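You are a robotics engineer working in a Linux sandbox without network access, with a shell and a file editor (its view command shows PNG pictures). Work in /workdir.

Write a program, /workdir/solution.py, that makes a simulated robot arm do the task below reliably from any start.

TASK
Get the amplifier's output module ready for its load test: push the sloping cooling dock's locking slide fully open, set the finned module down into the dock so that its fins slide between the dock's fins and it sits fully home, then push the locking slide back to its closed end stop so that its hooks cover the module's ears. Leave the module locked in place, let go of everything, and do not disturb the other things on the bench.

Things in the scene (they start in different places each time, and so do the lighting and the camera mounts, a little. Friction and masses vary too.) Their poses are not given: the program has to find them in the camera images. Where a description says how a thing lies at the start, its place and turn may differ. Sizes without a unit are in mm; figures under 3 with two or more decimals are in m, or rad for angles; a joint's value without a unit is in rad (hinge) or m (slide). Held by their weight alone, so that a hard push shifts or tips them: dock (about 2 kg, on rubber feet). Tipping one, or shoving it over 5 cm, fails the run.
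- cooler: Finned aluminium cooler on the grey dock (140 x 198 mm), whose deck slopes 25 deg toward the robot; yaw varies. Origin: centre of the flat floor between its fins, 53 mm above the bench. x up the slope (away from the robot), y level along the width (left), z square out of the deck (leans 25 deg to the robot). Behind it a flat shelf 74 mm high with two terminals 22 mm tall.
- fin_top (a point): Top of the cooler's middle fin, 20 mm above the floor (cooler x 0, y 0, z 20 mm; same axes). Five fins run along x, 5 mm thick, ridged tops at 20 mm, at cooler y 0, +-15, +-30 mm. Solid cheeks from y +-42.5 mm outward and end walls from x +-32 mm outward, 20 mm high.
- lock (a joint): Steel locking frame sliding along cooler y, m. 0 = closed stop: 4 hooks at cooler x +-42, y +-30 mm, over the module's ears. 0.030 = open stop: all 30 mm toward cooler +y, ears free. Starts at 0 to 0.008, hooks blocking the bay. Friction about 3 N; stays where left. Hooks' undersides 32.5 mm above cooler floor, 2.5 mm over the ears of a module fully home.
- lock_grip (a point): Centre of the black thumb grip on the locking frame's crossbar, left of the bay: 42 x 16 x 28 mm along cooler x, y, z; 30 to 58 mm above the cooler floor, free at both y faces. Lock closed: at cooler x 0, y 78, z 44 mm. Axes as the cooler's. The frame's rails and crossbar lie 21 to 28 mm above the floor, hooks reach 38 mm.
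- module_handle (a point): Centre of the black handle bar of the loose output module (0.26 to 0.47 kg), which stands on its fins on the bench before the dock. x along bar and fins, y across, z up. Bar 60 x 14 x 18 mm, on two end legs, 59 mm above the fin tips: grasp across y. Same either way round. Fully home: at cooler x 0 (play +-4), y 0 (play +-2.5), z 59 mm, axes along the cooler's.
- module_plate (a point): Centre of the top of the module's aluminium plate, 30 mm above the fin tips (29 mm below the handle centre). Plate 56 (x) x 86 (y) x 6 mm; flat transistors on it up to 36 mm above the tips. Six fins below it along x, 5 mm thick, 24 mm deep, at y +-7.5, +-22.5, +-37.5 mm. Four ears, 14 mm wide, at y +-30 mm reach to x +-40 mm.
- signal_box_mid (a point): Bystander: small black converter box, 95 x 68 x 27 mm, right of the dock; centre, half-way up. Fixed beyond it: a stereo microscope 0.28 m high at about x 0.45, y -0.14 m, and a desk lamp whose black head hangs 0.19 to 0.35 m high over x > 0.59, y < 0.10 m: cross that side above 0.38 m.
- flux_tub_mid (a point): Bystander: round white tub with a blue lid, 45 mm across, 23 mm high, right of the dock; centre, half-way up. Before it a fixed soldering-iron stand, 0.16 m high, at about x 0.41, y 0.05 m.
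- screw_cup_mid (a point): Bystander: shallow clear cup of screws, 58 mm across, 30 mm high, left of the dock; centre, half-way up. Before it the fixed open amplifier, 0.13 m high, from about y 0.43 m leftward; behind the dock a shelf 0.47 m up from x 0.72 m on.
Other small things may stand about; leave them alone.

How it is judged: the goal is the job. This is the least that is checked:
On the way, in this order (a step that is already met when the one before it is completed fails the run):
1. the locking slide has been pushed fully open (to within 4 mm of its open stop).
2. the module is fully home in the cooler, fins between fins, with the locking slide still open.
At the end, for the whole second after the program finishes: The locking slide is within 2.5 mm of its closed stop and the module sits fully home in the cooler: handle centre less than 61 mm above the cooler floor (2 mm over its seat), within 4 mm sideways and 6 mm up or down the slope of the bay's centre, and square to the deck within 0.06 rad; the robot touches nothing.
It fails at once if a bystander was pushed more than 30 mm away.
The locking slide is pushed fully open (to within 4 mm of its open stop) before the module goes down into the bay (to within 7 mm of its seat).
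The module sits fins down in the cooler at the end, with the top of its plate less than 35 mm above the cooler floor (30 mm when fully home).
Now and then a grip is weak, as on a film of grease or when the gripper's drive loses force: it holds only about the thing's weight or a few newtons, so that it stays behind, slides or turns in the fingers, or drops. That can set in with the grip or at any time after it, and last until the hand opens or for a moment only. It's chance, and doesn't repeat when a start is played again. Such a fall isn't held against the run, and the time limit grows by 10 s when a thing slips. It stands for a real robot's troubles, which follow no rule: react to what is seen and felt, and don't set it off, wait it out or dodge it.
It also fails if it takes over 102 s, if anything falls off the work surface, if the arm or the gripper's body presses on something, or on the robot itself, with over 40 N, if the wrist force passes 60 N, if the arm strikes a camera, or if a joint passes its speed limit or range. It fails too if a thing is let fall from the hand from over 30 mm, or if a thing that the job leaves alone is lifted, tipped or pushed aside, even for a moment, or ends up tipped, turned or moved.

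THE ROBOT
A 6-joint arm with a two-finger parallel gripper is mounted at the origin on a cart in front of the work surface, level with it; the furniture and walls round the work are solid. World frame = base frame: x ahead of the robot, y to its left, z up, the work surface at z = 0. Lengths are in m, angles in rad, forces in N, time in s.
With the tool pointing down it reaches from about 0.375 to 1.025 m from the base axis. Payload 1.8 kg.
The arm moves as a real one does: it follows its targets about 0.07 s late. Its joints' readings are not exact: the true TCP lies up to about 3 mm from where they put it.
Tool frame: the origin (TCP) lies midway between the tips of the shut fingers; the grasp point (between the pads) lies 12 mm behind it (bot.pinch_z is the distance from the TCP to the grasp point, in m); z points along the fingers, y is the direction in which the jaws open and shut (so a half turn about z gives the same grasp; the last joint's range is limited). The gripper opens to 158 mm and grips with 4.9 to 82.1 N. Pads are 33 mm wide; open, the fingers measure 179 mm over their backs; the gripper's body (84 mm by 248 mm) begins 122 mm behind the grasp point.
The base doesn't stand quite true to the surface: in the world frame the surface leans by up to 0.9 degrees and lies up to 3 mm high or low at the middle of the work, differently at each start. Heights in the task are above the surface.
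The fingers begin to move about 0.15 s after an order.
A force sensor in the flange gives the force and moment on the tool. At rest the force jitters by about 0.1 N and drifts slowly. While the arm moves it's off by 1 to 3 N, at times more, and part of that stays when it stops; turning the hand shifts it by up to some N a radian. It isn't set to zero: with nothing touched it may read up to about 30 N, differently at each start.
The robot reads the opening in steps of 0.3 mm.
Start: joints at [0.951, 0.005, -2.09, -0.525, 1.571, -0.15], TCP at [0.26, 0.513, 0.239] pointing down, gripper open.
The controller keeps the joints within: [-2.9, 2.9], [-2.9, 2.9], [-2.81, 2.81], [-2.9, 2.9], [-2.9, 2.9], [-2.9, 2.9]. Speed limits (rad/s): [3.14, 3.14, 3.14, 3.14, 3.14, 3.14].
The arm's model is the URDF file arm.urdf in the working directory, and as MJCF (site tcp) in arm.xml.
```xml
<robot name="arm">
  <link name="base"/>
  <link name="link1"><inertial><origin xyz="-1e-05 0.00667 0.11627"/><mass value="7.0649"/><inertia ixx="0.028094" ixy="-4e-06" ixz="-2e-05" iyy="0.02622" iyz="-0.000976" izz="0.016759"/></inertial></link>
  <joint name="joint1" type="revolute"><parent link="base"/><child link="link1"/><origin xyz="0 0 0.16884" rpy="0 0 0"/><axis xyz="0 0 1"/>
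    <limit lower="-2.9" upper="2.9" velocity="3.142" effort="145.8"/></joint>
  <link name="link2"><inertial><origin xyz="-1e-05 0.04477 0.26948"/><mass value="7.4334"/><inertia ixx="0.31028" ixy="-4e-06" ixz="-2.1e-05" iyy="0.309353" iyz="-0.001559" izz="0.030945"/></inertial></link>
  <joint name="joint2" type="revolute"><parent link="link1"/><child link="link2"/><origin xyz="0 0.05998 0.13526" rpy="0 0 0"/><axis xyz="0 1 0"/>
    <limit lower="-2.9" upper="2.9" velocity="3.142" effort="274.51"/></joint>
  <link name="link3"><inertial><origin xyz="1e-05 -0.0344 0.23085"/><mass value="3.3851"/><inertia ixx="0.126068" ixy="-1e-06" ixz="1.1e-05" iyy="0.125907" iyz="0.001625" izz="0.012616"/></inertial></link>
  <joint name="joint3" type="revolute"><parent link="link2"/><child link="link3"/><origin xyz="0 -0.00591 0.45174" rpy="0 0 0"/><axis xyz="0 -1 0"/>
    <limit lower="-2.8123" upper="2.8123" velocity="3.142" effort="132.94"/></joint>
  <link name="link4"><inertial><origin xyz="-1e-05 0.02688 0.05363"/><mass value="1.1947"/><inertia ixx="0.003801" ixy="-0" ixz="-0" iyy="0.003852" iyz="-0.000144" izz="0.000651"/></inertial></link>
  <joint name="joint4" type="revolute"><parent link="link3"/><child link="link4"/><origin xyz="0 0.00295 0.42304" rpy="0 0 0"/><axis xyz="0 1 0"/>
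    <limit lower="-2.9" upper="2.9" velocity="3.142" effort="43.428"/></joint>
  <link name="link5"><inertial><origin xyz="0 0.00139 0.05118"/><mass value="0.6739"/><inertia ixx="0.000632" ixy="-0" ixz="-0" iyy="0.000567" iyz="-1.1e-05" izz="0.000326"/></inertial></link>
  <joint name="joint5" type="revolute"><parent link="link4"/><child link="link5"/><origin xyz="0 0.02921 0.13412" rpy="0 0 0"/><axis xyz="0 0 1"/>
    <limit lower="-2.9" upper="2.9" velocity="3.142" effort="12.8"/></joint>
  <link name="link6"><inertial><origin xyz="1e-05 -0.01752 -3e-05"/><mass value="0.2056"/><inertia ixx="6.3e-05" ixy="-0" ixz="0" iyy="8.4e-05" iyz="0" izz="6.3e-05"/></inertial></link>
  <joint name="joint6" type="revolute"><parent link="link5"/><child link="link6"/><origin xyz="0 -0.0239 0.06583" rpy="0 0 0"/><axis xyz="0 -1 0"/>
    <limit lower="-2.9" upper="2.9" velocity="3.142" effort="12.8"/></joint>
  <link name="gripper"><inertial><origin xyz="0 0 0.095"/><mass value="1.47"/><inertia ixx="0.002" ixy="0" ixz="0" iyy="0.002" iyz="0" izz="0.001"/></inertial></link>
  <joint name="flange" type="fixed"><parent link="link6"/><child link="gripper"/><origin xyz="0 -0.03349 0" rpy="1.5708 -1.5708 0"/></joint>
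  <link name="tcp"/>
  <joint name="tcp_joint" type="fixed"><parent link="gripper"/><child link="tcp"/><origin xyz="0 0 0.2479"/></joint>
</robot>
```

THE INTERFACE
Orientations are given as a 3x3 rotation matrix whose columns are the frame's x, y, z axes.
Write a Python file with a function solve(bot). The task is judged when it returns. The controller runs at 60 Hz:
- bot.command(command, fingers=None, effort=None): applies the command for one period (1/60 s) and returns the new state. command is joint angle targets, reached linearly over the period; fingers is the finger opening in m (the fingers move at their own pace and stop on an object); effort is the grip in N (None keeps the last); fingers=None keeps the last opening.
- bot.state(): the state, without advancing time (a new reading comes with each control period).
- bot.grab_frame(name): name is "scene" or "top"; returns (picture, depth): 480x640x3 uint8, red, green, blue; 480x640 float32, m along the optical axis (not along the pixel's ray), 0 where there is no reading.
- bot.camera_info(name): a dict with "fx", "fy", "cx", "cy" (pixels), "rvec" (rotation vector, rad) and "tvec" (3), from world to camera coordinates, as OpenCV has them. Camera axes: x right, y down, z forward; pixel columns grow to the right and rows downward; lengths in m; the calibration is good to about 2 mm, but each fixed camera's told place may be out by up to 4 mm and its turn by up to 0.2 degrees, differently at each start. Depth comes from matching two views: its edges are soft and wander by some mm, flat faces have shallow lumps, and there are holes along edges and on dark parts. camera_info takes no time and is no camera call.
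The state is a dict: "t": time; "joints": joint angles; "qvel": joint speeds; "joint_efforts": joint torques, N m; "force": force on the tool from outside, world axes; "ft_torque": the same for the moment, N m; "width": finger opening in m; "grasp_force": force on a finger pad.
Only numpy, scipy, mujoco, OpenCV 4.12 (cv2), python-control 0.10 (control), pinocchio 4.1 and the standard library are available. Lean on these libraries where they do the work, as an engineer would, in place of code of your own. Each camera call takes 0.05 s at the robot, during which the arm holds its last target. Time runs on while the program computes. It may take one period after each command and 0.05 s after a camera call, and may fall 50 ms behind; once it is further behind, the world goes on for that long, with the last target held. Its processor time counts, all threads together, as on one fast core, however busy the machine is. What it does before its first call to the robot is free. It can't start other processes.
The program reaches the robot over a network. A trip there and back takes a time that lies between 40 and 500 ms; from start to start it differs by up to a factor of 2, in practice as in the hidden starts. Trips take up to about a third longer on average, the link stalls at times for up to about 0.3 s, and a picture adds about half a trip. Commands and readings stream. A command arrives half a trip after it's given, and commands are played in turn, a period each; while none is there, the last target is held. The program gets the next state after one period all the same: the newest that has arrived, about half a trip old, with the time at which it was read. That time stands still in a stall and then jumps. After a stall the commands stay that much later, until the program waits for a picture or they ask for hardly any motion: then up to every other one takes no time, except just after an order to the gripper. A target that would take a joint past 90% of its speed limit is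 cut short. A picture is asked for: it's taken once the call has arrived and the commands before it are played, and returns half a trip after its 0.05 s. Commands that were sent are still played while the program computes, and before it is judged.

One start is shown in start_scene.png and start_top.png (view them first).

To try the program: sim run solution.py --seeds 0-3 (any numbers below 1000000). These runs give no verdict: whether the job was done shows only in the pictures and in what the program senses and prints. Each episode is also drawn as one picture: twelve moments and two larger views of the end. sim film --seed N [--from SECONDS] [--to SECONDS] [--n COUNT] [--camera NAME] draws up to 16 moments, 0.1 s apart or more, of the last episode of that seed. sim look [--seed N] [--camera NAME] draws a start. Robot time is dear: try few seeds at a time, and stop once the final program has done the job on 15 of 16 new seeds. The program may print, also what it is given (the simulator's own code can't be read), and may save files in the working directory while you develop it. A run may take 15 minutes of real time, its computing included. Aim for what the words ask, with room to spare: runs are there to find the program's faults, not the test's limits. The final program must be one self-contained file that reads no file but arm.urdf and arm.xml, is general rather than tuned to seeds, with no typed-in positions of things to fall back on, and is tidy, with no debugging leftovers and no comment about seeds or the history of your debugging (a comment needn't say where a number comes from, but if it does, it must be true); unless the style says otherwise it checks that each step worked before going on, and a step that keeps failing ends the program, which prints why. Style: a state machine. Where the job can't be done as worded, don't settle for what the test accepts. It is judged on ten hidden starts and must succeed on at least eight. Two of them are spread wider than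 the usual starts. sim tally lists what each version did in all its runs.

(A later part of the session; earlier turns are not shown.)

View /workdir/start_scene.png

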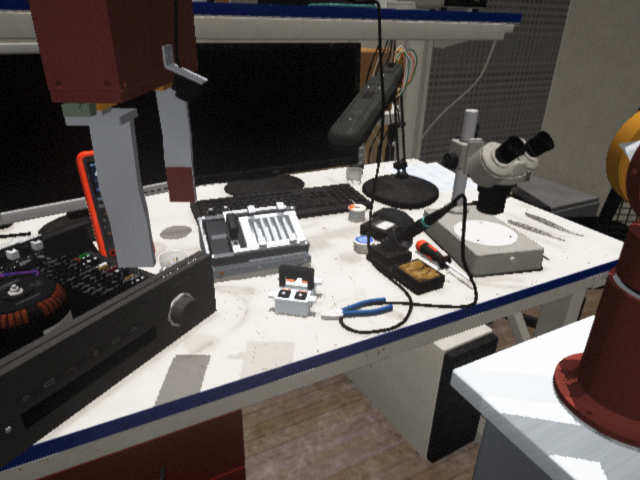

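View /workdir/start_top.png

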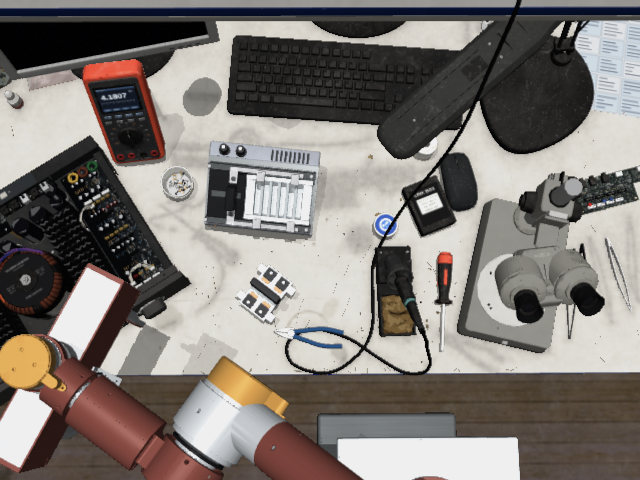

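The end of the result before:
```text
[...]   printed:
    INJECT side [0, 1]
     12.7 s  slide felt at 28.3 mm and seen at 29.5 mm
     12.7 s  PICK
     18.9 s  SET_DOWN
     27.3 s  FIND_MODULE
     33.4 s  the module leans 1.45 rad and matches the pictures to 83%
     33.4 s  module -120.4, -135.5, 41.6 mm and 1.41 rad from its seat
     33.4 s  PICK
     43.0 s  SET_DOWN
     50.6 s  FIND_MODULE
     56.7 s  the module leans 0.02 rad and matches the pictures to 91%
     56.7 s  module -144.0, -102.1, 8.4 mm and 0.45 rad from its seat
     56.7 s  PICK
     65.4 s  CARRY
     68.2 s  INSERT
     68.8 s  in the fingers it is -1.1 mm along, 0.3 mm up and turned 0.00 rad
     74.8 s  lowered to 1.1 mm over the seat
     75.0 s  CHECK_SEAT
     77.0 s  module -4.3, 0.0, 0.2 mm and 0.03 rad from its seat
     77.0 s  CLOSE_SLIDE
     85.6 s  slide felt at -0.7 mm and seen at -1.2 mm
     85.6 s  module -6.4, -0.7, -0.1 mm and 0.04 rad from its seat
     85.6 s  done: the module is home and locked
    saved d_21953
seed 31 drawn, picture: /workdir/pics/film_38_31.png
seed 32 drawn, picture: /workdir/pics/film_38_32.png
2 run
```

```bash
cd /workdir; python -m pyflakes solution.py 2>&1 | head; awk 'length>110{print FILENAME": "FNR": "length}' solution.py; wc -l solution.py; sed -n '/^class Job/,$p' solution.py
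```

```text
solution.py: 636: 111
solution.py: 643: 113
solution.py: 743: 113
solution.py: 746: 112
solution.py: 807: 113
solution.py: 936: 116
1003 solution.py
class Job:
    """Each state is a method of the same name that checks its result and returns the next state."""

    def __init__(self, bot):
        self.arm = Arm(bot)
        self.top, self.scene = self.cameras = Camera(bot, "top"), Camera(bot, "scene")
        self.lookout = self.arm.joints + (0.15, 0, 0, 0, 0, 0)      # out of both cameras' way
        self.planner = None
        self.clutter = None                 # height map without the dock and the module; LOW where hidden
        self.spots = None                   # free places on the bench, roomiest first
        self.dock = self.lock = None
        self.module = None                  # its last known pose when out of the hand
        self.grasp = None                   # the tool in the module frame
        self.span = HANDLE_THICKNESS        # the finger opening of that grasp
        self.push_tilt = 0.0
        self.catches = 0                    # how often the fins have caught on the way down

    def run(self):
        visits = dict.fromkeys(State, 0)
        state = State.SURVEY
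        while state is not State.DONE:
            visits[state] += 1
            if visits[state] > MAX_VISITS:
                raise GiveUp(f"{state.name} was tried {MAX_VISITS} times")
            self.report(state.name)
            state = getattr(self, state.name.lower())()

    def report(self, text):
        print(f"{self.arm.state['t']:5.1f} s  {text}")

    # ---- what is where

    @property
    def cooler(self):
        return self.dock @ COOLER_IN_DOCK

    def hand(self):
        return hand_parts(self.arm.tool, self.arm.width)

    def surroundings(self):
        return [*dock_parts(self.dock, self.lock), *self.hand()]

    def ground(self):
        """Height map of everything but the module."""
        return np.maximum(self.clutter, model_map(dock_parts(self.dock, self.lock)))

    def look_at_dock(self, cameras, lock, others=()):
        """Refit the dock and the slide to the last pictures, expecting the slide near `lock`."""
        dock, lock, match = fit_dock(cameras, self.dock, lock, [*self.hand(), *others])
        if match < 0.3:
            raise GiveUp("the dock is no longer where it was seen")
        self.dock, self.lock = dock, lock

    def map_bench(self):
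        """Map the obstacles and the free places, from the last top picture."""
        points = self.top.points(12 * MM)
        links = np.vstack([self.arm.link_origins(self.arm.joints), self.arm.tool[:3, 3]])
        spine = np.concatenate([np.linspace(a, b, 6) for a, b in zip(links, links[1:])])
        on_arm = points[:, 2] > LOW
        on_arm[on_arm] = cKDTree(spine).query(points[on_arm])[0] < 0.16
        heights = height_map(points[~on_arm], 0.45)
        self.planner = Planner(self.arm, heights)
        dock, module = (ndimage.binary_dilation(model_map(parts) > 0, iterations=4)
                        for parts in (dock_parts(self.dock, self.lock), [(self.module, MODULE)]))
        hidden = ndimage.binary_opening(~covered(points[points[:, 2] < LOW]), iterations=3)
        hidden = ndimage.binary_dilation(hidden, iterations=3)
        self.clutter = np.where(dock | module, 0, np.maximum(heights, hidden * LOW))

        bench = ndimage.binary_closing(covered(points[np.abs(points[:, 2]) < 5 * MM]))
        free = (bench & (cv2.medianBlur(heights, 3) < 7 * MM) | module) & ~dock
        room = ndimage.distance_transform_edt(free)[::5, ::5] * CELL
        places = MAP_CORNER + np.argwhere(room > 55 * MM) * 5 * CELL
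        places = places[np.argsort(-room[room > 55 * MM])]
        self.spots = places[places[:, 0] < self.dock[0, 3]][:12]

    def locate_module(self):
        """The module's pose and match, from the largest new thing in the last pictures."""
        ground = cv2.dilate(self.ground(), np.ones((3, 3), np.uint8))
        fresh = height_map(self.top.points(12 * MM), LOW) > ground + 10 * MM
        labels, count = ndimage.label(ndimage.binary_opening(ndimage.binary_closing(fresh), np.ones((2, 2))))
        if count == 0:
            raise GiveUp("the module is not in sight")
        largest = labels == 1 + np.argmax(np.bincount(labels.ravel())[1:])
        around = ndimage.binary_dilation(largest, iterations=8)
        points = np.vstack([camera.points(10 * MM) for camera in self.cameras])
        cells = map_cells(points)
        points = points[around[cells] & (points[:, 2] > ground[cells] + 6 * MM) & (points[:, 2] < LOW)]
        guesses = register(points, 12)
        if around[map_cells(apply(self.cooler, np.array([[0, 0, HANDLE_Z]])))].all():
            guesses.append(self.cooler)
        others = dock_parts(self.dock, self.lock)
        module, match = best_module_fit(self.cameras, guesses, others)
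        if match < 0.8:         # perhaps the right place, but the wrong way up
            quarter_turns = Rotation.create_group("O").as_rotvec()
            guesses = [module @ MODULE_MIDDLE @ turn(*rotvec) @ inv(MODULE_MIDDLE) for rotvec in quarter_turns]
            module, match = best_module_fit(self.cameras, guesses, others)
        return module, match

    def module_is_home(self):
        seat = inv(self.cooler) @ self.module
        x, y, z = seat[:3, 3]
        self.report(f"module {x / MM:.1f}, {y / MM:.1f}, {z / MM:.1f} mm and {lean(seat):.2f} rad from its seat")
        return abs(x) < 9 * MM and abs(y) < 7 * MM and z < 3.5 * MM and lean(seat) < 0.1

    def seen_home(self):
        """Whether the last scene picture shows the module home in the bay."""
        self.module, match = fit_module([self.scene], self.cooler, ANY_WAY, self.surroundings())
        return self.module_is_home() and match > 0.55

    def module_in_hand(self):
        """The held module's pose in the last scene picture, or None if it can't be made out."""
        expected, others, pivot = self.arm.tool @ inv(self.grasp), self.surroundings(), shift(z=HANDLE_Z)
        best, best_match = None, 0.45
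        for swing in (0, 0.2, 0.4):
            guess = expected @ pivot @ turn(y=swing) @ inv(pivot)
            module, match = fit_module([self.scene], guess, ("x", "z", "pitch"), others)
            if match > best_match:
                best, best_match = module, match
            if match > 0.7:
                break
        if best is not None and lean(inv(expected) @ best) < 0.06:      # within the fit's noise
            best, _ = fit_module([self.scene], placed(expected, best[:3, 3]), ("x", "z"), others, rounds=2)
        return best

    def bumped(self):
        return norm(self.arm.force) > BUMP

    def dropped(self):
        return self.arm.width < self.span - 4 * MM

    # ---- routes

    def follow(self, waypoints, stop=None):
        """True if stop() cut the route short."""
        return any(self.arm.move(goal, stop=stop) for goal in waypoints
                   if not np.allclose(goal, self.arm.target, atol=0.2 * MM))

    def departure(self):
        """The empty hand raised to the travel height; outward too, if the arm is cramped."""
        up = at_travel_height(self.arm.target)
        if self.planner.trace(self.arm.joints, [up]) is None:
            return shift(*up[:2, 3] / norm(up[:2, 3]) * 60 * MM) @ up
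        return up

    def travel(self, goal):
        waypoints, _ = self.planner.route(self.arm.joints, self.departure(), [at_travel_height(goal), goal])
        if waypoints is None:
            raise GiveUp("there is no clear route for the gripper")
        self.follow(waypoints)

    def lifted(self, module):
        """The module raised clear: square out of the bay if it is in it, or else straight up."""
        seat = inv(self.cooler) @ module
        if norm(seat[:2, 3]) < 20 * MM and lean(seat) < 0.6:
            return shift(*self.cooler[:3, 2] * (ABOVE_BAY - seat[2, 3])) @ module
        return at_level(module, max(CARRY_HEIGHT, module[2, 3] + 30 * MM))

    def bay_route(self, joints, module, grasp):
        goals = [self.cooler @ shift(z=z) @ grasp for z in (ABOVE_BAY, HOVER, 0)]
        return self.planner.route(joints, self.lifted(module) @ grasp, goals)[0]

    def bench_route(self, joints, module, grasp):
        """A route that stands the held module on a free place, least turning first.

        Where the tool would lean far, the module is left a little tipped, to rock down on its fins.
        """
        slant = np.cross(-grasp[:3, 2], (0, 0, 1))
        tip = np.clip(lean(grasp @ DOWN) - np.radians(35), 0, np.radians(20))
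        stances = [turn(z=yaw) @ turn(*slant * tip / max(norm(slant), 1e-6))
                   for yaw in np.radians(np.arange(0, 360, 30))]
        stances.sort(key=lambda stance: norm(rotvec_between(module, stance)))
        leave = self.lifted(module) @ grasp
        for stance, spot in product(stances[:8], self.spots):
            goals = [at_level(shift(*spot) @ stance, z) @ grasp for z in (CARRY_HEIGHT, 20 * MM, 0)]
            waypoints, _ = self.planner.route(joints, leave, goals)
            if waypoints:
                return waypoints
        return None

    def grasp_options(self):
        """Yields (module pose, grasp, finger span, next state), the plainest first.

        A module that has fallen over is gripped across the handle's more level axis and stood up.
        """
        ways_round = sorted((self.module, self.module @ turn(z=np.pi)),
                            key=lambda module: -module[:3, 0] @ self.cooler[:3, 0])
        for tilt, module in product(np.radians([0, 12, -12, 24, -24, 35, -35]), ways_round):
            yield module, handle_grasp(tilt), HANDLE_THICKNESS, State.CARRY
        endways = abs(self.module[2, 1]) > abs(self.module[2, 0]) + 0.3
        spin, span = (np.pi / 2, HANDLE_LENGTH) if endways else (0, HANDLE_THICKNESS)
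        for tilt, side, module in product(np.radians(np.arange(0, 91, 10)), (1, -1), ways_round):
            yield module, handle_grasp(side * tilt, spin), span, State.SET_DOWN

    def choose_grasp(self):
        """The first grasp with room for the fingers and clear routes to it and onward."""
        ground = self.ground()
        leave = self.departure()
        for module, grasp, span, state in self.grasp_options():
            tool = module @ grasp
            fingers = np.vstack([apply(frame, surface(solid[:1], CELL * 2))
                                 for frame, solid in hand_parts(tool, span + FINGER_ROOM)[1:]])
            if lean(tool @ DOWN) > np.radians(45) or (fingers[:, 2] < ground[map_cells(fingers)] + 3 * MM).any():
                continue
            near = tool @ shift(z=-40 * MM)
            waypoints, joints = self.planner.route(self.arm.joints, leave, [at_travel_height(near), near, tool])
            onward = self.bay_route if state is State.CARRY else self.bench_route
            if waypoints and onward(joints, module, grasp):
                self.module, self.grasp, self.span = module, grasp, span
                return waypoints, state
        raise GiveUp("the module can't be gripped where it lies")

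    # ---- shared actions

    def at_grip(self, y, z):
        """The tool over the thumb grip of a slide at y, its tip z over the cooler floor."""
        return self.cooler @ shift(y=GRIP_Y + y, z=z) @ turn(y=self.push_tilt) @ DOWN

    def choose_push_tilt(self):
        """Lean the hand back from square to the deck as far as the clutter behind the dock needs."""
        for tilt in np.radians([0, -8, -16]):
            self.push_tilt = tilt
            stroke = [self.at_grip(y * MM, z * MM) for y, z in ((0, 110), (-8, 42), (42, 42), (35, 110))]
            if self.planner.trace(self.arm.joints, stroke) is not None:
                return
        raise GiveUp("there is no room for the gripper at the slide")

    def release(self):
        """Open the fingers, unless they have shut on nothing, and draw them back."""
        arm = self.arm
        if not self.dropped():
            arm.set_fingers(self.span + FINGER_ROOM * 0.7)
        back = arm.target @ shift(z=-60 * MM)
        if self.planner.trace(arm.joints, [back]) is None:
            back = shift(z=60 * MM) @ arm.target
        arm.move(back, 0.06)

    def push_slide(self, end, opening):
        """Straddle the thumb grip and push it with one pad to the stop at `end`.

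        Returns how far from that stop the grip was felt to halt, or None if it didn't get there.
        """
        arm = self.arm
        way = 1 if end > 0 else -1
        slack = way * (opening - GRIP_THICKNESS) / 2
        low, high = 42 * MM, 110 * MM
        felt, halt = [], None

        def resistance():
            return 2 * arm.state["grasp_force"]     # the reading is the mean of the two pads

        def jammed():
            felt.append(resistance())
            return felt[-1] > 8 or self.bumped()

        arm.step(fingers=opening, effort=40)
        if norm(arm.target[:3, 3] - self.at_grip(self.lock, high)[:3, 3]) > 0.13:
            self.travel(self.at_grip(self.lock, high))
        arm.move(self.at_grip(self.lock, 68 * MM))
        arm.settle()
        arm.tare()
        if not arm.move(self.at_grip(self.lock, low), 0.025, self.bumped):
            arm.wait(0.2)
            if not arm.creep(self.at_grip(end + slack - way * 5 * MM, low), 0.016, jammed):
                # The dock slips at about twice the slide's friction, so stop just above that friction.
                limit = max(np.median(felt[-30:]), SLIDE_FRICTION) + 1.0
                if arm.creep(self.at_grip(end + slack + way * 7 * MM, low), 0.004, lambda: resistance() > limit):
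                    halt = apply(arm.tool, np.array([0, way * (arm.width - GRIP_THICKNESS) / 2, 0]))
        y = apply(inv(self.cooler), arm.tool[:3, 3])[1] - GRIP_Y
        arm.move(self.at_grip(y - way * 5 * MM, low), 0.015)
        arm.move(self.at_grip(y - way * 5 * MM, high), 0.07)
        arm.settle()
        self.scene.shoot(2)
        self.look_at_dock([self.scene], np.clip(y - slack, 0, STROKE), [(self.module, MODULE)])
        if halt is None or abs(self.lock - end) > 5 * MM:
            self.report(f"the slide did not reach its stop: it is seen at {self.lock / MM:.1f} mm")
            return None
        gap = apply(inv(self.cooler), halt)[1] - GRIP_Y - end
        self.report(f"slide felt at {(end + gap) / MM:.1f} mm and seen at {self.lock / MM:.1f} mm")
        return gap

    # ---- states

    def survey(self):
        """Find the bench, the dock and the module, and map the clutter."""
        for camera in self.cameras:
            camera.shoot(2)
        benches = [camera.level() for camera in self.cameras]
        self.arm.work = blend(*benches, 0.5)
        heights = height_map(self.top.points(), LOW)
        lock = 4 * MM
        dock = search(heights, lambda frame: dock_parts(frame, lock), 0.17, np.radians(np.arange(-48, 49, 4)))
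        docks = [fit_dock([camera], dock, lock)[0] for camera in self.cameras]

        # The cameras' told places are a little out: shift each so that they agree on the dock.
        middle = np.mean([seen[:3, 3] for seen in docks], 0)
        for camera, seen in zip(self.cameras, docks):
            camera.view = camera.view @ shift(*(seen[:3, 3] - middle))
        self.dock, self.lock, dock_match = fit_dock(self.cameras, placed(docks[0], middle), lock)

        parts = dock_parts(self.dock, self.lock)
        heights[ndimage.binary_dilation(model_map(parts) > 0, iterations=2)] = 0
        module = search(heights, lambda frame: [(frame, MODULE)], 0.068, np.radians(np.arange(-90, 90, 7.5)))
        self.module, module_match = fit_module(self.cameras, module, UPRIGHT, parts)
        self.report(f"the dock matches the pictures to {dock_match:.0%}, the module to {module_match:.0%}")
        if min(dock_match, module_match) < 0.6:
            self.arm.move(self.arm.forward(self.lookout))
            self.arm.settle()
            return State.SURVEY
        self.map_bench()
        self.choose_push_tilt()
        return State.FIND_HAND

    def find_hand(self):
        """Show the gripper to the cameras over the dock and correct the arm's frame."""
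        arm = self.arm
        arm.step(fingers=self.span + FINGER_ROOM, effort=40)
        self.travel(self.at_grip(self.lock, 110 * MM))
        arm.settle()
        for camera in self.cameras:
            camera.shoot()
        tool = arm.tool
        x, match = fit(self.cameras, lambda x: hand_parts(nudge(*x) @ tool, arm.width), 3,
                       dock_parts(self.dock, self.lock), rounds=3)
        self.report(f"gripper seen {x.round(1)} mm from where the joints put it")
        if match < 0.25 or norm(x) > 15:
            return State.FIND_HAND
        arm.work = arm.work @ nudge(*-x)
        return State.OPEN_SLIDE

    def open_slide(self):
        """Push the slide to its open stop, which also tells where the fins are across the bay."""
        gap = self.push_slide(STROKE, 36 * MM)
        if gap is None or not -3 * MM < gap < 5 * MM:
            return State.OPEN_SLIDE
        self.arm.work = self.arm.work @ shift(*self.cooler[:3, 1] * gap)
        self.lock = STROKE
        return State.PICK

    def pick(self):
        """Grip the module by its handle."""
        arm = self.arm
        waypoints, next_state = self.choose_grasp()
        arm.step(fingers=self.span + FINGER_ROOM, effort=20)
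        self.follow(waypoints[:-1])
        arm.settle()
        arm.tare()
        if not arm.move(waypoints[-1], 0.03, self.bumped):
            arm.settle()
            arm.set_fingers(0, HOLD_EFFORT)
            if abs(arm.width - self.span) < 3 * MM:
                return next_state
        self.report("the fingers did not close on the handle")
        return State.FIND_MODULE

    def carry(self):
        """Take the module to just over the bay."""
        waypoints = self.bay_route(self.arm.joints, self.module, self.grasp)
        if waypoints is None:
            return State.FIND_MODULE
        if self.follow(waypoints[:-1], self.dropped):
            self.report("the module slipped out of the hand")
            return State.FIND_MODULE
        return State.INSERT

    def insert(self):
        """See how the module sits in the fingers, then lower it until it meets the cooler floor."""
        arm = self.arm
        arm.settle()
        self.scene.shoot()
        if self.dropped():
            self.report("the module slipped out of the hand")
            return State.FIND_MODULE
        module = self.module_in_hand()
        if module is None:
            self.report("the module can't be made out in the hand")
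            return State.SET_DOWN
        slip = self.grasp @ inv(arm.tool) @ module
        self.report(f"in the fingers it is {slip[0, 3] / MM:.1f} mm along, {slip[2, 3] / MM:.1f} mm up "
                    f"and turned {lean(slip):.2f} rad")
        self.grasp = inv(module) @ arm.tool
        if norm(slip[:3, 3]) > 3 * MM:      # the slip explains any catch before it
            self.catches = 0

        def at_height(z):
            return self.cooler @ shift(*AIMS[self.catches % len(AIMS)], z) @ self.grasp

        def landed():
            return self.dropped() or arm.force @ self.cooler[:3, 2] > SEAT_FORCE

        turned = lean(slip) > 0.01
        if lean(slip) > 0.2 or turned and self.planner.trace(arm.joints, [at_height(0)]) is None:
            return State.SET_DOWN
        arm.tare()
        arm.move(at_height(HOVER))
        for z, speed in ((42, 22), (25, 16), (15, 7), (6, 12), (-6, 5)):      # mm, mm/s: slow at fin tops and floor
            if arm.creep(at_height(z * MM), speed * MM, landed):
                break
        height = (inv(self.cooler) @ arm.tool @ inv(self.grasp))[2, 3]
        self.report(f"lowered to {height / MM:.1f} mm over the seat")
        if height > 12 * MM and not self.dropped():
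            arm.move(at_height(HOVER), 0.04, self.dropped)
            self.catches += 1
            return State.INSERT
        arm.move(arm.tool)
        return State.CHECK_SEAT

    def check_seat(self):
        """Let go and see whether the module is home."""
        self.release()
        self.arm.settle()
        self.scene.shoot(2)
        self.look_at_dock([self.scene], self.lock, [(self.cooler, MODULE)])
        return State.CLOSE_SLIDE if self.seen_home() else State.FIND_MODULE

    def close_slide(self):
        """Push the slide to its closed stop; if it is blocked, open it and seat the module again."""
        gap = self.push_slide(0, 30 * MM)
        if not self.seen_home():
            return State.FIND_MODULE
        if gap is not None and gap < 1.8 * MM:
            return State.DONE
        return State.OPEN_SLIDE

    def set_down(self):
        """Stand a module that is badly held on the bench, to grip it afresh."""
        arm = self.arm
        waypoints = self.bench_route(arm.joints, arm.target @ inv(self.grasp), self.grasp)
        if waypoints is None:
            raise GiveUp("there is no clear route to set the module down")
        if not self.follow(waypoints[:-1], self.dropped):
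            arm.settle()
            arm.tare()
            arm.creep(shift(z=-20 * MM) @ waypoints[-1], 0.008,
                      lambda: self.dropped() or arm.force[2] > SEAT_FORCE)
            arm.move(arm.tool)
        return State.FIND_MODULE

    def find_module(self):
        """Let go, clear the view, and find the module however it lies."""
        self.release()
        self.travel(self.arm.forward(self.lookout))
        for camera in self.cameras:
            camera.shoot(2)
        self.look_at_dock(self.cameras, self.lock)
        self.module, match = self.locate_module()
        self.report(f"the module leans {lean(self.module):.2f} rad and matches the pictures to {match:.0%}")
        if match < 0.7:
            return State.FIND_MODULE
        self.map_bench()
        if self.module_is_home():
            return State.CLOSE_SLIDE
        return State.PICK if self.lock > STROKE - 4 * MM else State.OPEN_SLIDE


def solve(bot):
    cv2.setNumThreads(1)
    job = Job(bot)
    try:
        job.run()
        job.report("done: the module is home and locked")
    except GiveUp as reason:
        job.report(f"giving up: {reason}")
```

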